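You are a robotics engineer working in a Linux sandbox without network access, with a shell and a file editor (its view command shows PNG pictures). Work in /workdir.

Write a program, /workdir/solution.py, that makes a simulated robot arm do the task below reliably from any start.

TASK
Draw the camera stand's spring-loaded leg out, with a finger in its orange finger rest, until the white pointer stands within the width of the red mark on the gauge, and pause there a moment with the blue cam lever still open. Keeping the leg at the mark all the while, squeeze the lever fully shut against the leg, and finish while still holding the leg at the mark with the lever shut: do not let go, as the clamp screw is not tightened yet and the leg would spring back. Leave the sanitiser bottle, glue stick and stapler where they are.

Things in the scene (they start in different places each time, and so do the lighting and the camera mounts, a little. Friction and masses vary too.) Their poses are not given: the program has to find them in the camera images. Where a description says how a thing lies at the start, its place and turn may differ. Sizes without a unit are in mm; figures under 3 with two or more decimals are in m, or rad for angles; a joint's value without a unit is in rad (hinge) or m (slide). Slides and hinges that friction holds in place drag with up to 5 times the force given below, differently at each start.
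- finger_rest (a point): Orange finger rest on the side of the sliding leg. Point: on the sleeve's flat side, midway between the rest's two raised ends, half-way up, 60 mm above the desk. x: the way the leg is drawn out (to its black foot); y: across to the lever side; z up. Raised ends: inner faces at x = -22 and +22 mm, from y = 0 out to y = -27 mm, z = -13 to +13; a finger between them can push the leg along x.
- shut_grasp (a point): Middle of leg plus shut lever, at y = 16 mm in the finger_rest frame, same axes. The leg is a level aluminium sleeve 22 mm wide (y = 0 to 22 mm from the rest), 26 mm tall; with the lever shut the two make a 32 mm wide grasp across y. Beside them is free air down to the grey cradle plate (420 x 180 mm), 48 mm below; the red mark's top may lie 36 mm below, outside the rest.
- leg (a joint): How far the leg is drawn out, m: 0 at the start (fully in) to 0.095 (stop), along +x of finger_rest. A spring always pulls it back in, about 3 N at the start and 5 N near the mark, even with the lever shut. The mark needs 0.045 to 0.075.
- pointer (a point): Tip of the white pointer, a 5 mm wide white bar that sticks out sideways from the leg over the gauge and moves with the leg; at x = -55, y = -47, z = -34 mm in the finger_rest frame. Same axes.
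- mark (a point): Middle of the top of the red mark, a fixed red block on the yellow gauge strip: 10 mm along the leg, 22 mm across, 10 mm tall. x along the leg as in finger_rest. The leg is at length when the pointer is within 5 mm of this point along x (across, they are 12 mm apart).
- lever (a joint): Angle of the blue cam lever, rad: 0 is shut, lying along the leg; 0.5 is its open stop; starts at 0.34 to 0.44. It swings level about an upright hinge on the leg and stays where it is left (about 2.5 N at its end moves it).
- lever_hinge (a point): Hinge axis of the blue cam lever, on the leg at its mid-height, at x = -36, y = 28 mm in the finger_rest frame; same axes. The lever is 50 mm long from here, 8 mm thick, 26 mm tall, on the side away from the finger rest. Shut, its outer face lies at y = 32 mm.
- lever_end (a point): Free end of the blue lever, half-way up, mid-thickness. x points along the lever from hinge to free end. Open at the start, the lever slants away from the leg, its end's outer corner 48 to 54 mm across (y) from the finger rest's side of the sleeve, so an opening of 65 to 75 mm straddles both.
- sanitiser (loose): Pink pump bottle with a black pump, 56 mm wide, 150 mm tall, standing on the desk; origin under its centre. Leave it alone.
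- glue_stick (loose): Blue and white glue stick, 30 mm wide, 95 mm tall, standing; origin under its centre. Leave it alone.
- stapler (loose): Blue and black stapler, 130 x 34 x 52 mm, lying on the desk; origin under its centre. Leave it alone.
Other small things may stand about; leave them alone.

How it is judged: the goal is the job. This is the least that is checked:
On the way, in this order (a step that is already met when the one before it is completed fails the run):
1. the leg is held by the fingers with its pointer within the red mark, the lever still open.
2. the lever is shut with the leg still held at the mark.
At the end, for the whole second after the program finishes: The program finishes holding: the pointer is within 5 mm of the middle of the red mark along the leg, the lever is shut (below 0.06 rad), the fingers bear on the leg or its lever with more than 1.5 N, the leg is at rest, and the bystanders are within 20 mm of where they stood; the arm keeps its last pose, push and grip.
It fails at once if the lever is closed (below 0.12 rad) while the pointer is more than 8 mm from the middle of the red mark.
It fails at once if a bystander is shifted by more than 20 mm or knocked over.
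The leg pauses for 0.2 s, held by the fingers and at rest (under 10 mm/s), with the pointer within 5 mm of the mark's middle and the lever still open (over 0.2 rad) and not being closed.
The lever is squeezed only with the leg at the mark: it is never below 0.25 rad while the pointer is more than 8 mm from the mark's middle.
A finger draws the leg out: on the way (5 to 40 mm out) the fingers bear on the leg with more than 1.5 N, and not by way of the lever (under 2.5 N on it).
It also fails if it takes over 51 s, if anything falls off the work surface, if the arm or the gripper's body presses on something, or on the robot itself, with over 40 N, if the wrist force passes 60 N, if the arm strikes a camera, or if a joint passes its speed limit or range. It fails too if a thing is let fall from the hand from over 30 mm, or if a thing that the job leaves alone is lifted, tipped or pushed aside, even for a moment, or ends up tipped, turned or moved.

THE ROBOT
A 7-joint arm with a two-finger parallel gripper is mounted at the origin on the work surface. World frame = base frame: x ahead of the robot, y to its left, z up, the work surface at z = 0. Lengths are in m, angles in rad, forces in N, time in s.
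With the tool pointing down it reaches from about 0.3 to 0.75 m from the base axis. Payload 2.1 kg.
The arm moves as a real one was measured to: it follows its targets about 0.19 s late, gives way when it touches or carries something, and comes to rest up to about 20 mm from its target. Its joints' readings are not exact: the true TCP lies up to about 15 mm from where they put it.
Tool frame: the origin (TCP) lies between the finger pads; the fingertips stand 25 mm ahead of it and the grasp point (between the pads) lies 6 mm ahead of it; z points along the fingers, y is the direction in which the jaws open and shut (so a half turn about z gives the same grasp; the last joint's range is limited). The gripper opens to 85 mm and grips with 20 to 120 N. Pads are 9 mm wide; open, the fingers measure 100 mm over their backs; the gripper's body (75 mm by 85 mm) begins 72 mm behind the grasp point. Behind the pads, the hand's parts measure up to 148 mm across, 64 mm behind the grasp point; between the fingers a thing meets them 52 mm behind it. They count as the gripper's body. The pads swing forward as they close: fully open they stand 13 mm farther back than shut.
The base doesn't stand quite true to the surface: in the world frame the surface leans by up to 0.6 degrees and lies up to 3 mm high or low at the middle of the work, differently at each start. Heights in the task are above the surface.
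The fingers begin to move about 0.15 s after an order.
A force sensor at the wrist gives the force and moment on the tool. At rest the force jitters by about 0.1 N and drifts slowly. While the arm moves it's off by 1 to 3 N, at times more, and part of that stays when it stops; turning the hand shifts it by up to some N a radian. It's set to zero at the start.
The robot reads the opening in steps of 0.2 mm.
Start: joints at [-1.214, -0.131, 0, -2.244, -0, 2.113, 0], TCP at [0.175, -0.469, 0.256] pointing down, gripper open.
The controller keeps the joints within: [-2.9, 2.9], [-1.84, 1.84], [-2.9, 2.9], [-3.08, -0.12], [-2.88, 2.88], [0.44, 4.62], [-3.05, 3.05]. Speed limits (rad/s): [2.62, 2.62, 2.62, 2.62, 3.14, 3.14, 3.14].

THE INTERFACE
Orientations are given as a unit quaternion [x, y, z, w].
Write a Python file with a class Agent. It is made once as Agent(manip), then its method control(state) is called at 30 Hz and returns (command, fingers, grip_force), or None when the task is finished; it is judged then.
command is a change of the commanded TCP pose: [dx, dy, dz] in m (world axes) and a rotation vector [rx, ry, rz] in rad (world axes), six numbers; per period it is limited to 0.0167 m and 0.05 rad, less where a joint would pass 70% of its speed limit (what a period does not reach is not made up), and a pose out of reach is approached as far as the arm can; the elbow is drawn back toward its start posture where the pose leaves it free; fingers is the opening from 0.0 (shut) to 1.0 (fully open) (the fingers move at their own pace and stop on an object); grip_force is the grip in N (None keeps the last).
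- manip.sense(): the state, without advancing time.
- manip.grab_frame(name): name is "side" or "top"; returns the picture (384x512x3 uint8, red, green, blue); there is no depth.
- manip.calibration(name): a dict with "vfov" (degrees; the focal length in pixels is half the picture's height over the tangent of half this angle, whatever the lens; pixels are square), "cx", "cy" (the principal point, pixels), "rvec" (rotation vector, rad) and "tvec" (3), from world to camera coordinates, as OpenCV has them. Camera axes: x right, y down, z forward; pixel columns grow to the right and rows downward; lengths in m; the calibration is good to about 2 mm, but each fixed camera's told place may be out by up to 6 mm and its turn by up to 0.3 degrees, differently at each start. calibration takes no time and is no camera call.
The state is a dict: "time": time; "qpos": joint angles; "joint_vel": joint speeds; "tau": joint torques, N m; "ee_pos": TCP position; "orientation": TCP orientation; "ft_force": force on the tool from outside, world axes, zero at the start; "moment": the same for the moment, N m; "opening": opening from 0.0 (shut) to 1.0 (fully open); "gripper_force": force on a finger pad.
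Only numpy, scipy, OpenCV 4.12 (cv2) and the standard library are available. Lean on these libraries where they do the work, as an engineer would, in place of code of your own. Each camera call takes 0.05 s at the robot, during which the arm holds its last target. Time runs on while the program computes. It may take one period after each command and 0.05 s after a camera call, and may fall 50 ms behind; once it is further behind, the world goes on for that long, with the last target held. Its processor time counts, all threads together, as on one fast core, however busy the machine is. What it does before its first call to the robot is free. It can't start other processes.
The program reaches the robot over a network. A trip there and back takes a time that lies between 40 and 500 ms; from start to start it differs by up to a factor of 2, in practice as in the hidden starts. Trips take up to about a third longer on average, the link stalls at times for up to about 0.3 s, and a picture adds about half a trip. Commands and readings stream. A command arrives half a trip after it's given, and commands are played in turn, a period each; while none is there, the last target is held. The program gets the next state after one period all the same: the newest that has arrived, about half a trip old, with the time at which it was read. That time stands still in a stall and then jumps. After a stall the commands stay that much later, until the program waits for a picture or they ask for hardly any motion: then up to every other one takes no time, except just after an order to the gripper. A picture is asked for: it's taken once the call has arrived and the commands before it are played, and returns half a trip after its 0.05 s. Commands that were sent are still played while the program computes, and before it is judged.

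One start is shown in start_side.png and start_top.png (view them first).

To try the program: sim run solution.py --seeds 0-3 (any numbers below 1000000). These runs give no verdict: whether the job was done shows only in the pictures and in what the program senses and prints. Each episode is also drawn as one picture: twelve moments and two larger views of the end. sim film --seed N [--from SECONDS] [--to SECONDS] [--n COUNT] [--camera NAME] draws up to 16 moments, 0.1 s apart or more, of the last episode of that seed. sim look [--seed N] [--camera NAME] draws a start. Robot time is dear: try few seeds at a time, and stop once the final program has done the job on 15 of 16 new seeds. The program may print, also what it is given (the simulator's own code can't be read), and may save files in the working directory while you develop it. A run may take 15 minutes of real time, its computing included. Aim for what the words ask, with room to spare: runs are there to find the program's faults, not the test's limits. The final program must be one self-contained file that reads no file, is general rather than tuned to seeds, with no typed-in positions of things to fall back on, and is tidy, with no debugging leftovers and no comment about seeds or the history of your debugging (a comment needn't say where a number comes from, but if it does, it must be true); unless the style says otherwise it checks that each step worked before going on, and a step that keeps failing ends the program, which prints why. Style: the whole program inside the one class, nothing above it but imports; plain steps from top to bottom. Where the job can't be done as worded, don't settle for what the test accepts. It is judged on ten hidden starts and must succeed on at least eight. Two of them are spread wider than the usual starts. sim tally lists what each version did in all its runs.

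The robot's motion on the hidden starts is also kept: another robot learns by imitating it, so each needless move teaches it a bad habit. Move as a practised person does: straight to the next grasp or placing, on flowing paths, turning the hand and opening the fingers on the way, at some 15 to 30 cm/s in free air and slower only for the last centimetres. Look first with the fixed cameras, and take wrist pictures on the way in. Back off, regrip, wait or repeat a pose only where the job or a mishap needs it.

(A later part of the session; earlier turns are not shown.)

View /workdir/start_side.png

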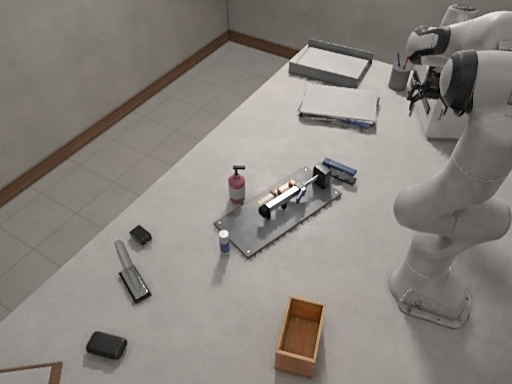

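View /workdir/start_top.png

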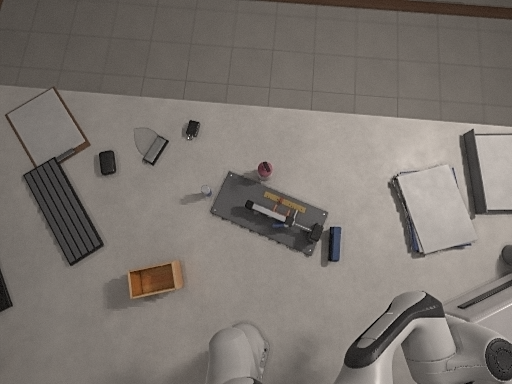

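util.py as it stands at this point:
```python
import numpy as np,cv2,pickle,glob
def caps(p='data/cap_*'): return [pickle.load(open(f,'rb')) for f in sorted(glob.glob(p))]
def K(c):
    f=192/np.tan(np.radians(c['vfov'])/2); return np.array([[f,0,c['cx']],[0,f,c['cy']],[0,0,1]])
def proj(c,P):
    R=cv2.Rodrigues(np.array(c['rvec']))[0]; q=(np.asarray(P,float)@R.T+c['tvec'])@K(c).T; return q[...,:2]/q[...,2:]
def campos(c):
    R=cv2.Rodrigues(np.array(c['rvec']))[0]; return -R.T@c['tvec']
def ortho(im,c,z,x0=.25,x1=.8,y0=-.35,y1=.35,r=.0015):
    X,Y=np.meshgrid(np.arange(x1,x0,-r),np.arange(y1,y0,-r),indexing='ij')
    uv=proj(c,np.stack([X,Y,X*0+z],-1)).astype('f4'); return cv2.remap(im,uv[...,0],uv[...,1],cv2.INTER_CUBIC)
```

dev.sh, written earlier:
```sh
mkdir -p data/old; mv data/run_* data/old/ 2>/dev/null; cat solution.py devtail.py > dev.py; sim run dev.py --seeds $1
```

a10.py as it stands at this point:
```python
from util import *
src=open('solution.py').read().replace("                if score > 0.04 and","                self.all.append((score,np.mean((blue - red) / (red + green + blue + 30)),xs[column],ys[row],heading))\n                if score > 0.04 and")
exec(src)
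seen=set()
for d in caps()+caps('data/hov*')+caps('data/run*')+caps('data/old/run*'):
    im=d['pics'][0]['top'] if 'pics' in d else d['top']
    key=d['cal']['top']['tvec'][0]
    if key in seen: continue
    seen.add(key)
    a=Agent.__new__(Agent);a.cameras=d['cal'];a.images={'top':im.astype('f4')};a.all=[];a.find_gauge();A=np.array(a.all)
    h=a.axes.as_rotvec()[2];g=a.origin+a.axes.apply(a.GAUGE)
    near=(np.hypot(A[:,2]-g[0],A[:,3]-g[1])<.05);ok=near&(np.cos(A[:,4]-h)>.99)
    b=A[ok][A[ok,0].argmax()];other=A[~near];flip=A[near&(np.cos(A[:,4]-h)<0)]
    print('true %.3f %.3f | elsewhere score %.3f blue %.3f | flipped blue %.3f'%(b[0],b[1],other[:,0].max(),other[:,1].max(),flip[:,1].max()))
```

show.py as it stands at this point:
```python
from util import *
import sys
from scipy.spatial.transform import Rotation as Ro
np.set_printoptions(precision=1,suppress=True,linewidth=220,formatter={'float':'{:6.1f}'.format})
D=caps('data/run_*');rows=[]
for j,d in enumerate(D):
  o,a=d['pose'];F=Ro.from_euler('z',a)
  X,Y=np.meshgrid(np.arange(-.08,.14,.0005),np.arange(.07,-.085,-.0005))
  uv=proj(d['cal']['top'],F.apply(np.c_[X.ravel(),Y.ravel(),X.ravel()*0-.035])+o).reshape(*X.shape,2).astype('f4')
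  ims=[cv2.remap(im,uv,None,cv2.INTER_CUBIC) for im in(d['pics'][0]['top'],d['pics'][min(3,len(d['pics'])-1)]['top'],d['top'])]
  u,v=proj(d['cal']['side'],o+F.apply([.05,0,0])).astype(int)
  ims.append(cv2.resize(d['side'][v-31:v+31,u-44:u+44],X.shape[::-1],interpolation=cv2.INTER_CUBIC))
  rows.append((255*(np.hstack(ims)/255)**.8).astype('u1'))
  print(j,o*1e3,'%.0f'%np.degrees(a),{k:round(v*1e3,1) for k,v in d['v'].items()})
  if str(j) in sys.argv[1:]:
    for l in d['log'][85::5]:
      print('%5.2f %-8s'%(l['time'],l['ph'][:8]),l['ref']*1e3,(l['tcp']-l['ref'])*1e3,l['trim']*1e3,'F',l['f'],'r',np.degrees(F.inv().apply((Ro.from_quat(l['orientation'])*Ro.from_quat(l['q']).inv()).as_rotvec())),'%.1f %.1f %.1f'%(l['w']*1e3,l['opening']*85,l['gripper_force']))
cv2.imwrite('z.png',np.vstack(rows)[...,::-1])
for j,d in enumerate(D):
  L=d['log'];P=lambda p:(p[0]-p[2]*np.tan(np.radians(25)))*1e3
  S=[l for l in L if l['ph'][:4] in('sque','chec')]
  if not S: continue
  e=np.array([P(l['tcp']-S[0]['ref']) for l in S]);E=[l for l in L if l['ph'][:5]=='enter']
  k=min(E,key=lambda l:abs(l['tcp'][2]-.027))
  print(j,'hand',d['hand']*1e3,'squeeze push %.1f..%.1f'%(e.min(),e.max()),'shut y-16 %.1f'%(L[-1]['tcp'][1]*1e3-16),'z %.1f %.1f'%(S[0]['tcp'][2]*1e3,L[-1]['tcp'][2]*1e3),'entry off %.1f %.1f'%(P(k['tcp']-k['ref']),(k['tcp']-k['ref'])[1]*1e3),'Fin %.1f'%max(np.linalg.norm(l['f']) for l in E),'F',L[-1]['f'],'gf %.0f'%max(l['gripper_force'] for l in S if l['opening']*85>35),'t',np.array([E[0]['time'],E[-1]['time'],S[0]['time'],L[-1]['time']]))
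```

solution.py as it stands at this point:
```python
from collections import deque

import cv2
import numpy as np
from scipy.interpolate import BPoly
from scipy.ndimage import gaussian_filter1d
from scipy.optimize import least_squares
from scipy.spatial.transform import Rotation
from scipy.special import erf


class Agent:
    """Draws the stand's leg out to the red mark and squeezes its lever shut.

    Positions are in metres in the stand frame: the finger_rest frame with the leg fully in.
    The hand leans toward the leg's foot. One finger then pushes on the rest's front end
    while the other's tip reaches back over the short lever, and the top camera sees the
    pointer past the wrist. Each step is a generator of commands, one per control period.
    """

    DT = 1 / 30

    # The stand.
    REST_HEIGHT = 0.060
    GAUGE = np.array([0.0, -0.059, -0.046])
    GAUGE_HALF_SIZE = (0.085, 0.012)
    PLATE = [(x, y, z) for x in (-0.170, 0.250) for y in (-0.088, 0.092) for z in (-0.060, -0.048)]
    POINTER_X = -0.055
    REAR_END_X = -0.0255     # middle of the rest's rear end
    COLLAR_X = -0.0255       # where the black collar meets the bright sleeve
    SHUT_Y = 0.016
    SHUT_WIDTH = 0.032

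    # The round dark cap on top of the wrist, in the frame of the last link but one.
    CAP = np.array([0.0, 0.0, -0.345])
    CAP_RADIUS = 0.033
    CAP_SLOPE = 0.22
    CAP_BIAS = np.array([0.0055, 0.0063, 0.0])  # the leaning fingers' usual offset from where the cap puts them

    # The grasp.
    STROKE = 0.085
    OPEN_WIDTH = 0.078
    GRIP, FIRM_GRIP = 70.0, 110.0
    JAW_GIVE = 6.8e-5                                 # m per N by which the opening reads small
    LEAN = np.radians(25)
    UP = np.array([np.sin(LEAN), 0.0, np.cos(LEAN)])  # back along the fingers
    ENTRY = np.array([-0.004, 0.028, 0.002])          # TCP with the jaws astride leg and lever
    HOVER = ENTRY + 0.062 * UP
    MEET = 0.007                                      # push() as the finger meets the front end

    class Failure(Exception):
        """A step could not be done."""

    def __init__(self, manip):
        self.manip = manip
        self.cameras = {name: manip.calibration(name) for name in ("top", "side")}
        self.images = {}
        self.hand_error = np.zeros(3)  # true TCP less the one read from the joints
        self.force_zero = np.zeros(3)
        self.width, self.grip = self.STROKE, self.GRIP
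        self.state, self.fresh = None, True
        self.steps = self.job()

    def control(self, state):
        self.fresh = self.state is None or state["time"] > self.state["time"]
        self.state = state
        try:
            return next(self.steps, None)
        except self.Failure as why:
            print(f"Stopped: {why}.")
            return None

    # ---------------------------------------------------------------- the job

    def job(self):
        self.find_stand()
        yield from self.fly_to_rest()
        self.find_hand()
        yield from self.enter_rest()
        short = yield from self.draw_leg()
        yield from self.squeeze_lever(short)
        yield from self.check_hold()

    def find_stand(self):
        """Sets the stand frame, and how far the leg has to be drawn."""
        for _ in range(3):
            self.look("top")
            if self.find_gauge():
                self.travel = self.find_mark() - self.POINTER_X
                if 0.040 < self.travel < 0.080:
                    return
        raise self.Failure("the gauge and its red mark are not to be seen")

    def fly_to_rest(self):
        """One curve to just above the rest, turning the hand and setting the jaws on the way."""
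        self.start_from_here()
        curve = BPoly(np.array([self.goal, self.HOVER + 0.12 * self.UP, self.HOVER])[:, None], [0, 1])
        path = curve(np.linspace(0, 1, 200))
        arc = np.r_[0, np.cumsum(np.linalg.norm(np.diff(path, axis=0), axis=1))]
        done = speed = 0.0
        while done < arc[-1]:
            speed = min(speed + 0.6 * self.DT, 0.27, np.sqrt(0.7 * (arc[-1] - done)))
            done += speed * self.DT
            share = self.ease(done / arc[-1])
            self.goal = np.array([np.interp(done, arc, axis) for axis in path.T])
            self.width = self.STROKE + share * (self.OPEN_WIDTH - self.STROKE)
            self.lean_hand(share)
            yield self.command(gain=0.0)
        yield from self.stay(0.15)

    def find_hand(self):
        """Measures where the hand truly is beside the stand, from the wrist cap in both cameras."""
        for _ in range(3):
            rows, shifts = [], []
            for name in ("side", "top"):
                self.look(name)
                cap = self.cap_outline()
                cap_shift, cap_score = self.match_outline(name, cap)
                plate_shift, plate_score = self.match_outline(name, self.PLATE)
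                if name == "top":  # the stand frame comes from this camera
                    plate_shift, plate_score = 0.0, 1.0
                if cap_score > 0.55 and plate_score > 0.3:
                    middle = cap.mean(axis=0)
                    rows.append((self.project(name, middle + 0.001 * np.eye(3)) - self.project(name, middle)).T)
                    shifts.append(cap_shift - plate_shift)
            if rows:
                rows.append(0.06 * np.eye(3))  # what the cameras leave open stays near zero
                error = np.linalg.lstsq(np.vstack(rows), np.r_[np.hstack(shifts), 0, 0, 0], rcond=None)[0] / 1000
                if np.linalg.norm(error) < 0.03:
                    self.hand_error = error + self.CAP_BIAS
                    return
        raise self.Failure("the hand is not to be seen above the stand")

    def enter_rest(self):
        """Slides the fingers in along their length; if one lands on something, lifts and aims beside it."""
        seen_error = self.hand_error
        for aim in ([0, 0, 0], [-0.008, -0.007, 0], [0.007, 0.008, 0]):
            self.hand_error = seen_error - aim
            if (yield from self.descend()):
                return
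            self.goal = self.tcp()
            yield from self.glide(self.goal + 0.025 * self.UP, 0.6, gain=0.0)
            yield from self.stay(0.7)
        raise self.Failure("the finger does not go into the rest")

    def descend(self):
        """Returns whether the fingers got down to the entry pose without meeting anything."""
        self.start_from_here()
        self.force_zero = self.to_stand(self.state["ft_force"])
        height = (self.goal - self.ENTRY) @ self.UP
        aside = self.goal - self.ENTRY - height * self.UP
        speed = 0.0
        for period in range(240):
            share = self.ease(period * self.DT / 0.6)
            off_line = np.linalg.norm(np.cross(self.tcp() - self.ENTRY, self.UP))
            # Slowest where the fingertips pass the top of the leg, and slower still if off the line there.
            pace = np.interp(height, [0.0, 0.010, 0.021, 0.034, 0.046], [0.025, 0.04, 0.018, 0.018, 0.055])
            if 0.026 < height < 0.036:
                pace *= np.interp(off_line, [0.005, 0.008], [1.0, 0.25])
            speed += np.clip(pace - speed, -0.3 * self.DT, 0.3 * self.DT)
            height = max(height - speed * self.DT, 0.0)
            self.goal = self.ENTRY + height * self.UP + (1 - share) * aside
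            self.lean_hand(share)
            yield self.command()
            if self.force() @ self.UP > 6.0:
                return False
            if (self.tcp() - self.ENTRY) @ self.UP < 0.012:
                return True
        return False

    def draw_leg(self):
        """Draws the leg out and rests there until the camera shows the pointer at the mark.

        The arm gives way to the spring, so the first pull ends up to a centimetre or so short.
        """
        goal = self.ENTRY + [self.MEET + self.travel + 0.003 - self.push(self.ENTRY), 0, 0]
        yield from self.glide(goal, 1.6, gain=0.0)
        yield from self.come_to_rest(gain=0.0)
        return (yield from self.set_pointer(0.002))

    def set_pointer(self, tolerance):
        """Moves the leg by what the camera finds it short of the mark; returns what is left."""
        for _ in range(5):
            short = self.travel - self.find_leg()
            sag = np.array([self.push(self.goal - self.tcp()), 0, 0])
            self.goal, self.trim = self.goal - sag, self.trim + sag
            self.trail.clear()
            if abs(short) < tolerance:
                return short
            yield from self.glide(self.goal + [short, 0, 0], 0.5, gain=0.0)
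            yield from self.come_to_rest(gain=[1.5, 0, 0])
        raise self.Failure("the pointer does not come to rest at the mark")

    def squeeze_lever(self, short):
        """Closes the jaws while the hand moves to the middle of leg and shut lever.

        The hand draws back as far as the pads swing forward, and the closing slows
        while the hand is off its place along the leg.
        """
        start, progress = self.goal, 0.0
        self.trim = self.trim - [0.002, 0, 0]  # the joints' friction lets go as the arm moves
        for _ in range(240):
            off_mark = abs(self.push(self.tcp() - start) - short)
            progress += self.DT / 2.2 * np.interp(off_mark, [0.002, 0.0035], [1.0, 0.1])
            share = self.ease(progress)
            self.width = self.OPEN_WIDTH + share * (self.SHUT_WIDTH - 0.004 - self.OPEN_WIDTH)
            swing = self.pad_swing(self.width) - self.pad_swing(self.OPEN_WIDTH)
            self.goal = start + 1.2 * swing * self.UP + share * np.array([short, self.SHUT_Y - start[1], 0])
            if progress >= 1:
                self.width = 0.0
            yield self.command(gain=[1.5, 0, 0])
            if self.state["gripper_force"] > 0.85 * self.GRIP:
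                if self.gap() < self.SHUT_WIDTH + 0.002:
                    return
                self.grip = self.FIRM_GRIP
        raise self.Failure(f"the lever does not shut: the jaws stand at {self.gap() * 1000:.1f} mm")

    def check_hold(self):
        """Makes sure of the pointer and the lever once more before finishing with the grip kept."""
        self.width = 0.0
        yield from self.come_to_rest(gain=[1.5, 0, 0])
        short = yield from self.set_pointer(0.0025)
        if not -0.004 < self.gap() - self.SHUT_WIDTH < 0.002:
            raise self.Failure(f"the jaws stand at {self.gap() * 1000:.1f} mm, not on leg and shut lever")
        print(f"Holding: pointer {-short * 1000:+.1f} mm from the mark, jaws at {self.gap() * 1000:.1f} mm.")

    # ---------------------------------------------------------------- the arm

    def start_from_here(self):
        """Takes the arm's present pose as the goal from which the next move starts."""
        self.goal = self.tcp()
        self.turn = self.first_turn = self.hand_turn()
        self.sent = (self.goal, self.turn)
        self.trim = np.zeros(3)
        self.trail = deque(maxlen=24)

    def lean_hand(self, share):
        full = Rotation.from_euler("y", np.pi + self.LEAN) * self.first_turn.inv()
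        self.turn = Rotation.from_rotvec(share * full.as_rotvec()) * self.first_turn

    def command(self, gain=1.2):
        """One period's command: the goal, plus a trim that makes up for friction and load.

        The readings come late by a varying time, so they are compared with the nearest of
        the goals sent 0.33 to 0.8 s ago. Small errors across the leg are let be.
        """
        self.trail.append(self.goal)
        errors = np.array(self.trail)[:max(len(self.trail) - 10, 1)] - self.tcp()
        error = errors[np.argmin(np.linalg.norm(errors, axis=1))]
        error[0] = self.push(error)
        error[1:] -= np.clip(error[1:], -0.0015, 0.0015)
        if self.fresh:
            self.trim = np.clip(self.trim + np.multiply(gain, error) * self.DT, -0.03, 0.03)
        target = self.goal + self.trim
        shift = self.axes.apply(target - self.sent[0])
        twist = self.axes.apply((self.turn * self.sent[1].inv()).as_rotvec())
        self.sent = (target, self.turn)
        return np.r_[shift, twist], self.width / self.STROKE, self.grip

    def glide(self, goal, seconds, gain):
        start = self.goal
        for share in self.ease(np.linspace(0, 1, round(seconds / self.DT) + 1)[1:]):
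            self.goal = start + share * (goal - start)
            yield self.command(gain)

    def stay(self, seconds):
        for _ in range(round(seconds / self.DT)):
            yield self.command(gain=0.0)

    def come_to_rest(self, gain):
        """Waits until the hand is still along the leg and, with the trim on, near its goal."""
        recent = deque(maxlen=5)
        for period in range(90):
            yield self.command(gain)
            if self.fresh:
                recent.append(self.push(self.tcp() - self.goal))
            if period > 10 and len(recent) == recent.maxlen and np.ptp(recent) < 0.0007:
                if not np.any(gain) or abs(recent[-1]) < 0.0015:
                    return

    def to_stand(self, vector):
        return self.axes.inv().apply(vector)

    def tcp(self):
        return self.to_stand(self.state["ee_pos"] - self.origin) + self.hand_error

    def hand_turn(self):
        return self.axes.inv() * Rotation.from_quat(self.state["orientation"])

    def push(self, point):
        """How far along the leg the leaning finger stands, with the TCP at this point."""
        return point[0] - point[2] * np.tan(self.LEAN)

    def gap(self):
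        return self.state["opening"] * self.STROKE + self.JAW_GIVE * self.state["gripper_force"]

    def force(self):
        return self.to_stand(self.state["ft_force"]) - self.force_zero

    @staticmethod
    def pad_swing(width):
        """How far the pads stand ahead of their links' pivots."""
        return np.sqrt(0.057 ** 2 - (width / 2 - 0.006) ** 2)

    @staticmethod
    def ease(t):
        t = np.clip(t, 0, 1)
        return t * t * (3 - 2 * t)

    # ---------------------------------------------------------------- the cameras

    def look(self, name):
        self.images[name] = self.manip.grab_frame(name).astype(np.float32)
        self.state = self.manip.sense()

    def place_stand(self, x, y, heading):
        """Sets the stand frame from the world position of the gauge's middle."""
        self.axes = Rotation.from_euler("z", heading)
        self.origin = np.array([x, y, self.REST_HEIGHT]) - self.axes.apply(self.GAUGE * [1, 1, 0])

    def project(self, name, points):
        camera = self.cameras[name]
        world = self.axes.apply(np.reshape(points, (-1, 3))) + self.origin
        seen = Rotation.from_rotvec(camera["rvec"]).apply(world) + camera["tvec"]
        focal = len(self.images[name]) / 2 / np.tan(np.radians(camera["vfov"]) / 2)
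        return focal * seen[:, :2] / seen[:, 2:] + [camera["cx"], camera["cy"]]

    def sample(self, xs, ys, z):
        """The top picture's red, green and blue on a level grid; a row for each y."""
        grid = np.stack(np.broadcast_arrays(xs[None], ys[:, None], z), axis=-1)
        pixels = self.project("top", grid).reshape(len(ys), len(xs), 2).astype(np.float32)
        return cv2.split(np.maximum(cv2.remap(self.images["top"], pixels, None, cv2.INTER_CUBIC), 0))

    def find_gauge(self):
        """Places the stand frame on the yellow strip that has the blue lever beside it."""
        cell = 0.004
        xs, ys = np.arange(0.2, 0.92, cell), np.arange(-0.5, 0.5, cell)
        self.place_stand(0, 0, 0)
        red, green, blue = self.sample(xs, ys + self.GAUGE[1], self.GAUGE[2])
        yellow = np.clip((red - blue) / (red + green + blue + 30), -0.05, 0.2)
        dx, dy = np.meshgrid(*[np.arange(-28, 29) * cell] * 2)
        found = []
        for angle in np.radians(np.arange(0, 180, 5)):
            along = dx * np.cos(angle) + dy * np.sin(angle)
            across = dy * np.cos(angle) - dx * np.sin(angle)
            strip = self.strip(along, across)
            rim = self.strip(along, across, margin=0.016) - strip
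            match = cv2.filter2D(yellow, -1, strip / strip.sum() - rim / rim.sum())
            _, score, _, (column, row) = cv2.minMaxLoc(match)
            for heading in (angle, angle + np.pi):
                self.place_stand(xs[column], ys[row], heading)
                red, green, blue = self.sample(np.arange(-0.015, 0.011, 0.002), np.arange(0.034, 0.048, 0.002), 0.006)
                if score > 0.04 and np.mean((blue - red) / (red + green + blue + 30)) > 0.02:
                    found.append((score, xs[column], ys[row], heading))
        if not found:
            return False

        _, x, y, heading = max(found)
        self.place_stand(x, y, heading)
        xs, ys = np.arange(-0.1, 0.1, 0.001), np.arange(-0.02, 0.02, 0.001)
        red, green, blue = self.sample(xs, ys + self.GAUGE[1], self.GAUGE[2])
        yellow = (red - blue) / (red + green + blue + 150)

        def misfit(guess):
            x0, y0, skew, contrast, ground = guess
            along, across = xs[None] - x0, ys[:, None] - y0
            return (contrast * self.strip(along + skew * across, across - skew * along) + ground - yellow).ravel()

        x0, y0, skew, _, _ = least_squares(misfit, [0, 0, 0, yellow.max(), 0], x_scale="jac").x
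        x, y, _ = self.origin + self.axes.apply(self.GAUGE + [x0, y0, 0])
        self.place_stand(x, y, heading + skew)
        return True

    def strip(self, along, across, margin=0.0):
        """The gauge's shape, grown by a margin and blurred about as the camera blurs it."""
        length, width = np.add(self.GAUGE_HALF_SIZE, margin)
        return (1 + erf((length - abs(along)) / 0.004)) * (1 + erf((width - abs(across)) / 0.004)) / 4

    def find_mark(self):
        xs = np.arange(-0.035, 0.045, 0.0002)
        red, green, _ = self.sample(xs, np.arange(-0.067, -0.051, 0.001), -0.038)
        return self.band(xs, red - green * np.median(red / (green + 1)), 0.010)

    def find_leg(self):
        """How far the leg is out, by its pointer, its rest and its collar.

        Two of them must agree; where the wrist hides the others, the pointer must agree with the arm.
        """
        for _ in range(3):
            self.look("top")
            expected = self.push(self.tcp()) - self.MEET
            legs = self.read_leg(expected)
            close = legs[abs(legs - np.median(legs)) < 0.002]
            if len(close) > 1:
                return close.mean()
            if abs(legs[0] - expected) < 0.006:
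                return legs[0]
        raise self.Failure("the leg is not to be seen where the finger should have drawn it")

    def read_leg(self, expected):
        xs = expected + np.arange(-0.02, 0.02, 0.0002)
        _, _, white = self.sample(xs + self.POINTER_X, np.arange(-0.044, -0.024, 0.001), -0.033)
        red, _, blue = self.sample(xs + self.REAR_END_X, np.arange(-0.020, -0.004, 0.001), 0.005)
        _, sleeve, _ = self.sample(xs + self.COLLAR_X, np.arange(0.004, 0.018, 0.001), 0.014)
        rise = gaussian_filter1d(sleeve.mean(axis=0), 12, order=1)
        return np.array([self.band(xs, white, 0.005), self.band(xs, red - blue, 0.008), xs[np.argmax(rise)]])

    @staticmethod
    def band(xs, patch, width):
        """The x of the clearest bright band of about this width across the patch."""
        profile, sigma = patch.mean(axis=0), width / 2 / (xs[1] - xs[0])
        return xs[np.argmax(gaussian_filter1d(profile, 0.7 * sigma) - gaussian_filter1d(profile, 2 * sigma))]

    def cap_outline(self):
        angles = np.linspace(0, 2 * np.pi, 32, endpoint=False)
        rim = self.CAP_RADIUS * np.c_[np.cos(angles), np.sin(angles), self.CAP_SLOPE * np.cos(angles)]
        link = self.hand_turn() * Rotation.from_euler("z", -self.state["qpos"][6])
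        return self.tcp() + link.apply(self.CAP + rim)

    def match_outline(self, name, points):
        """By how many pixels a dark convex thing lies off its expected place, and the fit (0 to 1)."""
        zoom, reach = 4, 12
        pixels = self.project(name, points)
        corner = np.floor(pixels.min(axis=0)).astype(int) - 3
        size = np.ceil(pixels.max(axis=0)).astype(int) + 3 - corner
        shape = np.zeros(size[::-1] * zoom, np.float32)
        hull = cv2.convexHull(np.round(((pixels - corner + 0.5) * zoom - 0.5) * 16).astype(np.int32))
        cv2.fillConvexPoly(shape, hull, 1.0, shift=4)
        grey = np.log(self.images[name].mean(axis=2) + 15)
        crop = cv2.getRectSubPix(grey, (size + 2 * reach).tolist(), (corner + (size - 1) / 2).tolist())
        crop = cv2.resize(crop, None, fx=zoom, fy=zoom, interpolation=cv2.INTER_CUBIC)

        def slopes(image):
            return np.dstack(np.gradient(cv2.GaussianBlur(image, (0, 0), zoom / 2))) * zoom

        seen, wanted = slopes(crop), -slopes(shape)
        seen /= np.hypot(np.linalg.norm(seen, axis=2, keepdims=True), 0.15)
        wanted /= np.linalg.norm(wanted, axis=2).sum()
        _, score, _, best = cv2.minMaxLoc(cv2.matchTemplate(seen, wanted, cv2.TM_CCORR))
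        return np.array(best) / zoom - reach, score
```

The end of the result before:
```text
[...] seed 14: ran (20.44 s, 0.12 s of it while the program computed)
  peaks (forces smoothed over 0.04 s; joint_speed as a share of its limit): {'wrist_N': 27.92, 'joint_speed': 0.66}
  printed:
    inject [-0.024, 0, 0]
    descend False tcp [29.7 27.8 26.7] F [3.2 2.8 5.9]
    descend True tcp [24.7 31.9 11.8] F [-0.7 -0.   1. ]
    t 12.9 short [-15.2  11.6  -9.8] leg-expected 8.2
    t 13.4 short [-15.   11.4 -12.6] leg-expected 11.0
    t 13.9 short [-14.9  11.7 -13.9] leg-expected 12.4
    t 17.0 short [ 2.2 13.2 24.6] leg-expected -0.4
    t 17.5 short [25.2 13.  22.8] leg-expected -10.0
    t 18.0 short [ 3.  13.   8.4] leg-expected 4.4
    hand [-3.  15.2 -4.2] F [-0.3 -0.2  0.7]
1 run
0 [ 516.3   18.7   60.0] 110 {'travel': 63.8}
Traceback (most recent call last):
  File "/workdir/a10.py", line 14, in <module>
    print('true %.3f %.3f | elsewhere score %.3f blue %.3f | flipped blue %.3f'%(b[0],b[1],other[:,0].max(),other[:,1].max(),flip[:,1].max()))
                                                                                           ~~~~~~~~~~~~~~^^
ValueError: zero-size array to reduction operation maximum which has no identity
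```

```bash
cd /workdir; sed -i 's/flip\[:,1\].max()/flip[:,1].max(initial=-1)/;s/other\[:,0\].max(),other\[:,1\].max()/other[:,0].max(initial=-1),other[:,1].max(initial=-1)/' a10.py; python3 a10.py; python3 show.py 0 | head -60
```

View /workdir/z.png

```text
true 0.089 0.081 | elsewhere score 0.029 blue -0.016 | flipped blue -0.017
true 0.084 0.084 | elsewhere score -1.000 blue -1.000 | flipped blue -0.021
true 0.088 0.082 | elsewhere score 0.060 blue -0.031 | flipped blue -0.030
true 0.079 0.096 | elsewhere score 0.057 blue -0.032 | flipped blue -0.032
true 0.074 0.101 | elsewhere score 0.067 blue -0.021 | flipped blue -0.020
true 0.078 0.066 | elsewhere score 0.053 blue -0.031 | flipped blue -0.031
true 0.072 0.064 | elsewhere score 0.064 blue -0.021 | flipped blue -0.021
true 0.087 0.086 | elsewhere score 0.029 blue -0.008 | flipped blue -0.008
true 0.072 0.065 | elsewhere score 0.064 blue -0.019 | flipped blue -0.018
true 0.072 0.071 | elsewhere score 0.055 blue -0.032 | flipped blue -0.031
true 0.085 0.094 | elsewhere score 0.034 blue -0.010 | flipped blue -0.012
true 0.083 0.105 | elsewhere score 0.061 blue -0.022 | flipped blue -0.021
true 0.086 0.091 | elsewhere score 0.057 blue -0.025 | flipped blue -0.024
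true 0.089 0.093 | elsewhere score 0.029 blue -0.006 | flipped blue -0.009
true 0.079 0.062 | elsewhere score 0.055 blue -0.019 | flipped blue -0.017
true 0.067 0.076 | elsewhere score 0.063 blue -0.024 | flipped blue -0.022
true 0.076 0.099 | elsewhere score 0.049 blue -0.039 | flipped blue -0.039
true 0.066 0.059 | elsewhere score 0.056 blue -0.033 | flipped blue -0.032
true 0.072 0.085 | elsewhere score 0.061 blue -0.032 | flipped blue -0.030
true 0.081 0.104 | elsewhere score 0.028 blue -0.016 | flipped blue -0.024
true 0.070 0.057 | elsewhere score 0.057 blue -0.036 | flipped blue -0.032
true 0.084 0.105 | elsewhere score 0.062 blue -0.030 | flipped blue -0.029
true 0.067 0.062 | elsewhere score 0.064 blue -0.027 | flipped blue -0.024
true 0.088 0.100 | elsewhere score 0.061 blue -0.032 | flipped blue -0.030
0 [ 516.3   18.7   60.0] 110 {'travel': 63.8}
 3.33 fly_to_r [  22.2   28.0   58.2] [  -9.2   55.5   61.2] [   0.0    0.0    0.0] F [   0.1   -0.1    2.5] r [   1.5    2.1    0.6] 78.0 78.2 0.0
 3.46 fly_to_r [  22.2   28.0   58.2] [  -0.4   37.9   45.5] [   0.0    0.0    0.0] F [   0.3   -1.2    0.2] r [   2.0    3.6    0.7] 78.0 78.0 0.0
 4.66 enter_re [  10.2   42.4   50.8] [   1.1    2.1    5.0] [   0.0    0.0    0.0] F [   0.1    0.1    0.0] r [   0.1    0.0   -0.1] 78.0 78.0 0.0
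 4.86 enter_re [   9.5   36.2   41.4] [   1.8    8.2   14.3] [  -0.0    0.0    0.0] F [   0.2   -0.1    0.0] r [   0.4    0.2   -0.4] 78.0 78.0 0.0
 5.03 enter_re [  10.2   30.1   35.0] [   1.2   14.3   20.7] [  -0.0    0.0    0.0] F [   0.2    0.6   -0.4] r [   0.7    0.2   -0.7] 78.0 78.0 0.0
 5.21 enter_re [  10.6   28.0   33.4] [   4.1   14.0   19.8] [  -0.4    0.0    0.0] F [   0.4    0.5    0.7] r [   0.5   -0.6   -0.7] 78.0 78.0 0.0
 5.36 enter_re [  10.3   28.0   32.6] [   6.6    9.6   13.7] [  -1.6    0.1    0.0] F [  -0.6   -0.2   -0.4] r [   0.1   -1.3   -0.4] 78.0 78.0 0.0
 5.52 enter_re [   9.6   28.0   31.2] [   6.8    4.8    7.9] [  -2.9    0.1   -0.0] F [   0.2    0.2   -0.2] r [  -0.1   -1.2   -0.2] 78.0 78.0 0.0
 5.62 enter_re [   8.3   28.0   28.5] [   7.1    2.4    7.4] [  -3.8    0.1   -0.0] F [  -0.2   -0.4   -1.4] r [  -0.1   -0.9   -0.1] 78.0 78.0 0.0
 5.83 enter_re [   7.1   28.0   25.8] [   5.7    0.7    8.0] [  -4.4    0.1   -0.0] F [  -0.3    0.4   -0.4] r [   0.0   -0.3   -0.0] 78.0 78.0 0.0
 6.02 enter_re [   5.8   28.0   23.0] [   5.3    0.4    9.6] [  -4.7    0.1   -0.0] F [  -0.2    0.5    0.2] r [   0.1   -0.3   -0.0] 78.0 78.0 0.0
 6.19 enter_re [   4.5   28.0   20.3] [   4.4    0.1   10.9] [  -4.6    0.1   -0.0] F [   0.5   -0.9   -0.3] r [   0.0   -0.4   -0.0] 78.0 78.0 0.0
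 6.38 enter_re [   3.0   28.0   16.9] [   3.8   -0.1   11.6] [  -4.4    0.1   -0.0] F [   0.2    0.5   -0.4] r [  -0.0   -0.4   -0.0] 78.0 78.0 0.0
 6.53 enter_re [   6.1   27.8   27.4] [  -0.3   -0.2   -1.0] [  -4.1    0.1   -0.0] F [   3.5    5.8   11.2] r [  -0.0   -0.4   -0.0] 78.0 78.0 6.0
 6.70 enter_re [   9.3   27.8   34.3] [  -3.4   -0.4   -8.0] [  -4.1    0.1   -0.0] F [   4.4    9.1   16.8] r [  -0.1   -0.8   -0.1] 78.0 78.0 8.4
 6.87 enter_re [  13.6   27.8   43.4] [  -7.8   -0.5  -17.4] [  -4.1    0.1   -0.0] F [   6.1   12.2   21.2] r [  -0.1   -1.2   -0.3] 78.0 78.0 10.9
 7.03 enter_re [  16.2   27.8   49.1] [ -10.3   -0.6  -22.5] [  -4.1    0.1   -0.0] F [   2.3    9.0    7.5] r [  -0.1   -1.3   -0.2] 78.0 78.0 4.0
 7.21 enter_re [  16.3   27.8   49.3] [ -10.2   -2.0  -20.1] [  -4.1    0.1   -0.0] F [  -0.2   -0.1   -0.7] r [  -0.3   -0.8    0.1] 78.0 78.0 0.0
 7.38 enter_re [  16.3   27.8   49.3] [  -7.9   -6.5  -11.8] [  -4.1    0.1   -0.0] F [   0.5   -0.2   -0.1] r [  -1.1   -0.2    0.6] 78.0 78.0 0.0
 7.53 enter_re [  16.3   27.8   49.3] [  -5.1   -8.0   -4.9] [  -4.1    0.1   -0.0] F [   0.5    0.5   -0.5] r [  -1.3    0.0    0.9] 78.0 78.0 0.0
 7.71 enter_re [  16.3   27.8   49.3] [  -3.2   -8.4   -2.3] [  -4.1    0.1   -0.0] F [  -0.1   -0.0   -0.8] r [  -1.4    0.1    1.0] 78.0 78.0 0.0
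 7.88 enter_re [  20.2   26.4   45.3] [   0.9    0.0    1.7] [   0.0    0.0    0.0] F [   0.0    0.2    0.3] r [  -0.1   -0.0   -0.0] 78.0 78.0 0.0
 8.04 enter_re [  15.7   26.9   38.5] [   5.3   -0.5    8.6] [   0.0    0.0    0.0] F [  -0.1   -0.1    0.2] r [  -0.5   -0.1    0.2] 78.0 78.0 0.0
 8.22 enter_re [  12.0   27.6   34.1] [   9.2   -1.1   12.9] [   0.0    0.0    0.0] F [   0.1   -0.4   -0.0] r [  -1.1   -0.1    0.5] 78.0 78.0 0.0
 8.36 enter_re [   9.8   28.0   31.5] [  11.5   -1.5   15.4] [  -0.0    0.0    0.0] F [   0.2   -0.1    0.6] r [  -1.5   -0.1    0.7] 78.0 78.0 0.0
 8.52 enter_re [   8.5   28.0   28.8] [  11.7   -0.6   16.7] [  -0.0    0.0    0.0] F [  -0.0   -0.4    0.7] r [  -1.3   -0.2    0.6] 78.0 78.0 0.0
 8.62 enter_re [   7.2   28.0   26.0] [  10.6    1.9   15.5] [  -0.0   -0.2    0.0] F [  -0.5    0.2   -0.2] r [  -0.9   -0.3    0.3] 78.0 78.0 0.0
 8.85 enter_re [   5.9   28.0   23.3] [   6.1    5.4   11.8] [   0.0   -0.9    0.0] F [  -0.2    0.1    0.3] r [  -0.1   -0.3   -0.2] 78.0 78.0 0.0
 9.02 enter_re [   4.7   28.0   20.6] [   5.5    5.5   12.4] [   0.1   -1.7    0.0] F [   0.5   -0.5    0.4] r [   0.2   -0.2   -0.3] 78.0 78.0 0.0
 9.20 enter_re [   3.1   28.0   17.3] [   6.4    5.8   13.1] [   0.1   -2.5    0.0] F [   0.1   -0.4    0.3] r [   0.4   -0.2   -0.4] 78.0 78.0 0.0
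 9.38 enter_re [   1.0   28.0   12.8] [   7.7    6.2   14.9] [   0.0   -3.5    0.0] F [  -0.2    0.6   -0.0] r [   0.6   -0.3   -0.6] 78.0 78.0 0.0
 9.50 enter_re [  -1.6   28.0    7.2] [   9.5    6.2   18.6] [  -0.1   -4.4    0.0] F [   0.1    0.2    0.7] r [   0.8   -0.3   -0.6] 78.0 78.0 0.0
 9.70 enter_re [  -3.7   28.0    2.6] [  10.4    6.0   19.9] [  -0.3   -5.3    0.0] F [   0.0    0.0    0.8] r [   1.1   -0.4   -0.8] 78.0 78.0 0.0
 9.88 enter_re [  -4.0   28.0    2.0] [   9.4    5.9   16.7] [  -0.6   -6.2    0.0] F [   0.3    0.7    0.1] r [   1.3   -0.4   -0.9] 78.0 78.0 0.0
10.05 enter_re [  -4.0   28.0    2.0] [   6.4    4.5   12.2] [  -0.8   -6.9    0.0] F [  -0.3   -0.1    0.9] r [   1.3   -0.5   -0.9] 78.0 78.0 0.4
10.18 draw_leg [  -3.1   28.0    2.0] [   3.1    3.8    8.5] [  -0.9   -7.1    0.0] F [  -0.2   -0.1    0.3] r [   1.3   -0.4   -1.0] 78.0 78.0 0.0
10.38 draw_leg [   1.8   28.0    2.0] [  -4.1    3.7    3.7] [  -0.9   -7.1    0.0] F [  -0.2    0.7   -0.1] r [   1.5   -0.3   -1.0] 78.0 78.0 0.0
10.53 draw_leg [  10.2   28.0    2.0] [ -12.9    2.5    3.5] [  -0.9   -7.1    0.0] F [  -0.1   -0.1    0.8] r [   1.5   -0.2   -1.0] 78.0 78.0 0.0
10.71 draw_leg [  20.9   28.0    2.0] [ -23.7    1.3    3.6] [  -0.9   -7.1    0.0] F [  -0.2    0.1    0.4] r [   1.4   -0.2   -0.9] 78.0 78.0 0.0
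10.88 draw_leg [  32.9   28.0    2.0] [ -34.6    0.5    3.2] [  -0.9   -7.1    0.0] F [  -0.4    0.0    0.8] r [   1.3   -0.3   -1.0] 78.0 78.0 0.4
11.04 draw_leg [  45.1   28.0    2.0] [ -46.0    0.4    2.8] [  -0.9   -7.1    0.0] F [  -3.6    1.1    3.9] r [   1.3   -0.2   -1.0] 78.0 78.0 1.9
11.22 draw_leg [  56.5   28.0    2.0] [ -51.0   -1.8    2.5] [  -0.9   -7.1    0.0] F [  -4.0   -0.9    0.9] r [   1.1   -0.2   -0.5] 78.0 78.0 1.5
11.38 draw_leg [  65.9   28.0    2.0] [ -47.1   -5.7    2.3] [  -0.9   -7.1    0.0] F [  -0.8    0.8    1.4] r [   0.9   -0.2    0.5] 78.0 78.0 0.0
11.54 draw_leg [  72.3   28.0    2.0] [ -34.8   -8.2    1.2] [  -0.9   -7.1    0.0] F [  -0.3    1.7    0.4] r [   0.7   -0.5    1.2] 78.0 78.0 0.0
11.70 draw_leg [  74.7   28.0    2.0] [ -23.3   -8.3    0.2] [  -0.9   -7.1    0.0] F [   0.3   -0.8    0.4] r [   0.7   -0.5    1.4] 78.0 78.0 0.0
11.87 draw_leg [  74.7   28.0    2.0] [ -13.5   -7.8    0.0] [  -0.9   -7.1    0.0] F [   1.2   -0.3    0.2] r [   0.7   -0.5    1.5] 78.0 78.0 0.0
12.00 draw_leg [  74.7   28.0    2.0] [  -7.3   -7.5   -0.0] [  -0.9   -7.1    0.0] F [  -0.1    0.3    1.1] r [   0.7   -0.5    1.5] 78.0 78.0 0.0
12.18 draw_leg [  74.7   28.0    2.0] [  -1.6   -7.1   -0.1] [  -0.9   -7.1    0.0] F [   0.3    0.0    0.1] r [   0.7   -0.5    1.5] 78.0 78.0 0.0
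13.91 draw_leg [  73.1   28.0    2.0] [   0.2   -6.9   -0.0] [   0.6   -7.1    0.0] F [   0.0   -0.2    0.6] r [   0.6   -0.4    1.1] 78.0 78.0 0.0
14.07 draw_leg [  68.2   28.0    2.0] [   5.1   -6.9   -0.1] [   0.6   -7.1    0.0] F [   0.3   -0.2    0.5] r [   0.6   -0.4    1.1] 78.0 78.0 0.0
14.22 draw_leg [  61.4   28.0    2.0] [  11.9   -6.9   -0.0] [   0.6   -7.1    0.0] F [   0.4   -0.0    0.8] r [   0.6   -0.4    1.1] 78.0 78.0 0.0
14.39 draw_leg [  58.8   28.0    2.0] [  14.4   -6.9   -0.0] [   0.6   -7.1    0.0] F [   0.4   -0.2    0.5] r [   0.6   -0.4    1.1] 78.0 78.0 0.0
14.55 draw_leg [  58.8   28.0    2.0] [  13.0   -7.0    0.5] [   0.7   -7.1    0.0] F [   0.1    0.6   -0.2] r [   0.5   -0.4    1.0] 78.0 78.0 0.0
14.70 draw_leg [  58.8   28.0    2.0] [   9.6   -7.0    1.6] [   0.7   -7.1    0.0] F [  -0.6    0.7    1.0] r [   0.4   -0.2    0.7] 78.0 78.0 0.0
14.88 draw_leg [  58.8   28.0    2.0] [   4.8   -6.2    1.7] [   1.0   -7.1    0.0] F [  -0.5   -0.2    0.2] r [   0.5   -0.0    0.2] 78.0 78.0 0.0
15.07 draw_leg [  58.8   28.0    2.0] [   3.3   -5.9    1.7] [   0.9   -7.1    0.0] F [  -0.0   -0.0    0.4] r [   0.5   -0.0    0.0] 78.0 78.0 0.0
15.22 draw_leg [  58.8   28.0    2.0] [   3.3   -6.0    1.7] [   0.3   -7.1    0.0] F [  -0.1    0.3    0.8] r [   0.5   -0.0    0.0] 78.0 78.0 0.0
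15.40 draw_leg [  58.8   28.0    2.0] [   3.3   -5.9    1.6] [  -0.4   -7.1    0.0] F [  -0.2    0.2    0.6] r [   0.4   -0.1   -0.0] 78.0 78.0 0.0
15.53 draw_leg [  58.8   28.0    2.0] [   3.3   -5.9    1.6] [  -1.0   -7.1    0.0] F [  -0.2   -0.2    0.8] r [   0.4   -0.1   -0.0] 78.0 78.0 0.0
```

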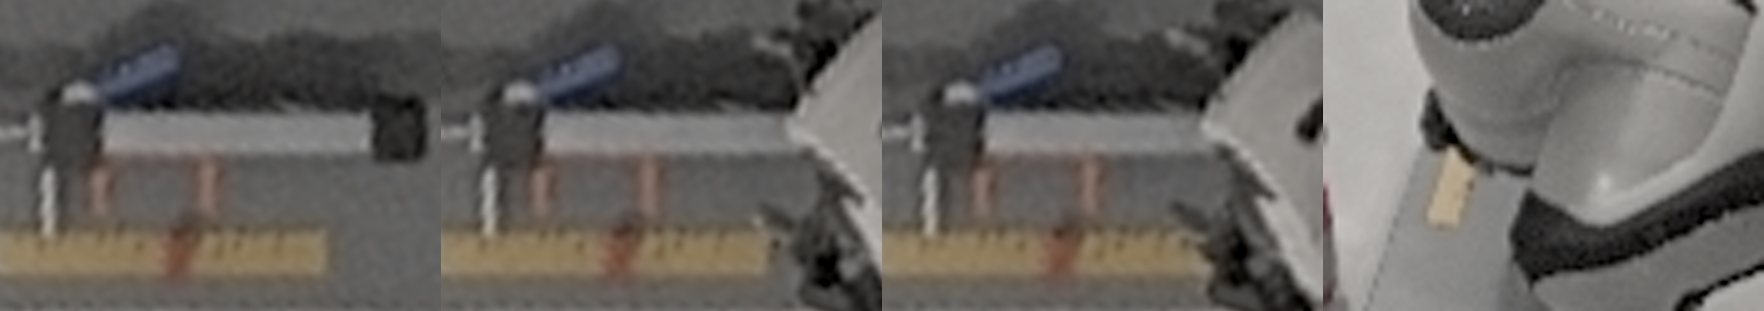

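```bash
cd /workdir; python3 - <<'E'
s=open('solution.py').read()
def rep(a,b):
    global s
    assert s.count(a)==1,a
    s=s.replace(a,b)
a=s.index("    def enter_rest(self)");b=s.index("    def descend(self)")
s=s[:a]+'''    def draw_leg(self):
        """Puts a finger in the rest and pulls; if it lands on something or slips, aims beside that."""
        seen_error = self.hand_error
        for aim in ([0, 0, 0], [-0.008, -0.004, 0], [0.005, 0.008, 0]):
            self.hand_error = seen_error - aim
            if (yield from self.descend()) and (yield from self.pull()):
                return
            yield from self.back_out()
        raise self.Failure("the finger does not take hold in the rest")

'''+s[b:]
rep('''"""Returns whether the fingers got down to the entry pose without meeting anything."""''','''"""Slides the fingers in along their length; returns whether they met nothing."""''')
a=s.index("    def draw_leg(self):\n        \"\"\"Draws");b=s.index("    def set_pointer(")
s=s[:a]+'''    def pull(self):
        """Pulls the leg to about the mark; returns whether the spring bears on the finger.

        The arm gives way to the spring, so this tends to end some millimetres short.
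        """
        along = self.MEET + self.travel + 0.003 - self.push(self.ENTRY)
        toward_sleeve = 0.004
        yield from self.glide(self.ENTRY + [along, toward_sleeve, 0], 1.6, gain=[0, 1.0, 0])
        yield from self.come_to_rest(gain=0.0)
        return self.force()[0] < -1.5

    def back_out(self):
        self.goal = self.tcp()
        yield from self.glide(self.goal + (self.HOVER - self.goal)[2] / self.UP[2] * self.UP, 0.7, gain=0.0)
        yield from self.glide(self.HOVER, 0.6, gain=0.0)
        yield from self.stay(0.6)

'''+s[b:]
rep('''        yield from self.enter_rest()
        short = yield from self.draw_leg()
''','''        yield from self.draw_leg()
        short = yield from self.set_pointer(0.002)
''')
rep('''"""Moves the leg by what the camera finds it short of the mark; returns what is left."""''','''"""Pauses to look, and moves the leg until the pointer is at the mark; returns how short it is."""''')
a=s.index("            _, score, _, (column, row)");b=s.index("        if not found:")
s=s[:a]+'''            for _ in range(3):
                _, score, _, (column, row) = cv2.minMaxLoc(match)
                cv2.circle(match, (column, row), 20, 0, -1)
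                if score > 0.03:
                    poses = [(xs[column], ys[row], heading) for heading in (angle, angle + np.pi)]
                    found += [(score, *pose) for pose in poses if self.has_lever(*pose)]
'''+s[b:]
rep("    def strip(self","""    def has_lever(self, x, y, heading):
        self.place_stand(x, y, heading)
        red, green, blue = self.sample(np.arange(-0.015, 0.011, 0.002), np.arange(0.034, 0.048, 0.002), 0.006)
        return np.mean((blue - red) / (red + green + blue + 30)) > 0.018

    def strip(self""")
open('solution.py','w').write(s)
s=open('show.py').read()
s=s.replace("E=[l for l in L if l['ph'][:5]=='enter']","E=[l for l in L if l['ph'][:4]=='draw' and l['ref'][2]>.0021];Dr=[l['tcp'][1]*1e3-39 for l in L if l['ph'][:3] in('dra','set') and l['ref'][2]<.0021 and l['f'][0]<-2.5];print('A y %.1f..%.1f'%(min(Dr),max(Dr)),end=' ')")
open('show.py','w').write(s)
E
cat > a11.py <<'E'
from util import *
from solution import Agent
import time
m=0
for d in caps('data/hov*')+caps('data/old/run*'):
    a=Agent.__new__(Agent);a.cameras=d['cal'];a.images={'top':d['pics'][0]['top'].astype('f4')};t=time.process_time();assert a.find_gauge();t=time.process_time()-t
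    m=max(m,np.linalg.norm(a.origin-d['pose'][0]))
print(m,t)
E
python3 a11.py; mv data/run_* data/old; cat solution.py devtail.py inj.py > dev.py; sim run dev.py --seeds 14 | grep -v drawn;  python3 show.py; bash dev.sh 30-33 | grep -v drawn; python3 show.py
```

View /workdir/z.png

```text
0.00020014682097100887 0.1314108300000001
seed 14: ran (21.75 s, 0.12 s of it while the program computed)
  peaks (forces smoothed over 0.04 s; joint_speed as a share of its limit): {'wrist_N': 42.88, 'joint_speed': 0.66}
  printed:
    inject [-0.024, 0, 0]
    descend False tcp [29.7 27.8 26.7] F [3.2 2.8 5.9]
    descend True tcp [24.8 29.4 11.8] F [ 0.3 -0.8  0.4]
    descend False tcp [31.9 27.9 26.3] F [3.9 2.4 5.5]
    Stopped: the finger does not take hold in the rest.
    hand [-16.    0.2  -4.2] F [ 1.1  0.1 -0.9]
1 run
0 [ 516.3   18.7   60.0] 110 {'travel': 63.8}
seed 30: ran (18.18 s, 0.16 s of it while the program computed)
  peaks (forces smoothed over 0.04 s; joint_speed as a share of its limit): {'wrist_N': 9.17, 'joint_speed': 0.47}
  printed:
    t 10.2 short [5.6 6.8 4.4] leg-expected 1.8
    t 11.8 short [1.2 0.8 0.8] leg-expected 1.4
    t 15.6 short [1.1 0.7 0.9] leg-expected -0.0
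    Holding: pointer -0.9 mm from the mark, jaws at 32.4 mm.
    hand [ 5.4 12.4  1.4] F [-5.5 -0.9 -2. ]
seed 31: ran (17.35 s, 0.08 s of it while the program computed)
  peaks (forces smoothed over 0.04 s; joint_speed as a share of its limit): {'wrist_N': 6.1, 'joint_speed': 0.42}
  printed:
    t 9.9 short [4.4 4.2 3.4] leg-expected 2.2
    t 11.4 short [1.4 1.6 1.4] leg-expected 1.6
    t 15.1 short [ 0.3  0.1 -0.7] leg-expected 1.6
    Holding: pointer +0.1 mm from the mark, jaws at 32.2 mm.
    hand [6.9 2.6 0. ] F [-5.   0.5  1. ]
seed 32: ran (19.45 s, 0.15 s of it while the program computed)
  peaks (forces smoothed over 0.04 s; joint_speed as a share of its limit): {'wrist_N': 6.21, 'joint_speed': 0.45}
  printed:
    t 11.2 short [10.3 10.5  9.1] leg-expected 2.8
    t 13.0 short [0.9 1.5 0.7] leg-expected 2.6
    t 16.7 short [ 0.1 -0.1 -0.5] leg-expected 2.4
    Holding: pointer +0.2 mm from the mark, jaws at 32.7 mm.
    hand [13.7 11.   0.6] F [-4.1 -2.1 -0.5]
seed 33: ran (19.42 s, 0.09 s of it while the program computed)
  peaks (forces smoothed over 0.04 s; joint_speed as a share of its limit): {'wrist_N': 6.39, 'joint_speed': 0.43}
  printed:
    t 10.8 short [9.1 8.3 7.7] leg-expected -0.8
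    t 12.8 short [1.6 1.2 0.8] leg-expected -1.6
    t 16.7 short [-0.3 -1.1 -0.9] leg-expected -1.0
    Holding: pointer +0.8 mm from the mark, jaws at 32.2 mm.
    hand [ 6.4  8.8 -2.2] F [-4.4 -1.7  0.7]
4 run
0 [ 639.5  -31.7   60.0] 88 {'travel': 64.6}
1 [ 611.2  108.8   60.0] 80 {'travel': 65.4}
2 [ 656.7  -35.4   60.0] 77 {'travel': 62.4}
3 [ 528.7 -140.2   60.0] 95 {'travel': 68.8}
A y -11.6..-11.0 0 hand [   6.9    2.6    0.0] squeeze push -0.1..1.4 shut y-16 2.8 z 4.9 15.2 entry off 0.9 -2.7 Fin 1.8 F [  -4.7    0.6    1.1] gf 15 t [   4.5    6.6   11.4   14.5]
A y -5.6..-4.7 1 hand [  13.7   11.0    0.6] squeeze push -0.6..1.3 shut y-16 -0.4 z 4.1 13.5 entry off 3.8 -5.0 Fin 2.5 F [  -4.6   -1.9   -0.6] gf 32 t [   5.2    7.6   13.0   16.1]
A y -10.3..-9.6 2 hand [   6.4    8.8   -2.2] squeeze push -0.4..1.6 shut y-16 -2.1 z 3.9 13.3 entry off 1.4 -2.6 Fin 1.4 F [  -4.5   -1.5    0.5] gf 22 t [   5.1    7.4   12.8   16.1]
A y -15.2..-13.3 3 hand [   5.4   12.4    1.4] squeeze push -0.3..2.3 shut y-16 0.2 z 3.5 13.7 entry off -0.8 2.7 Fin 1.7 F [  -5.1   -0.6   -1.2] gf 22 t [   4.2    6.8   11.8   14.9]
```

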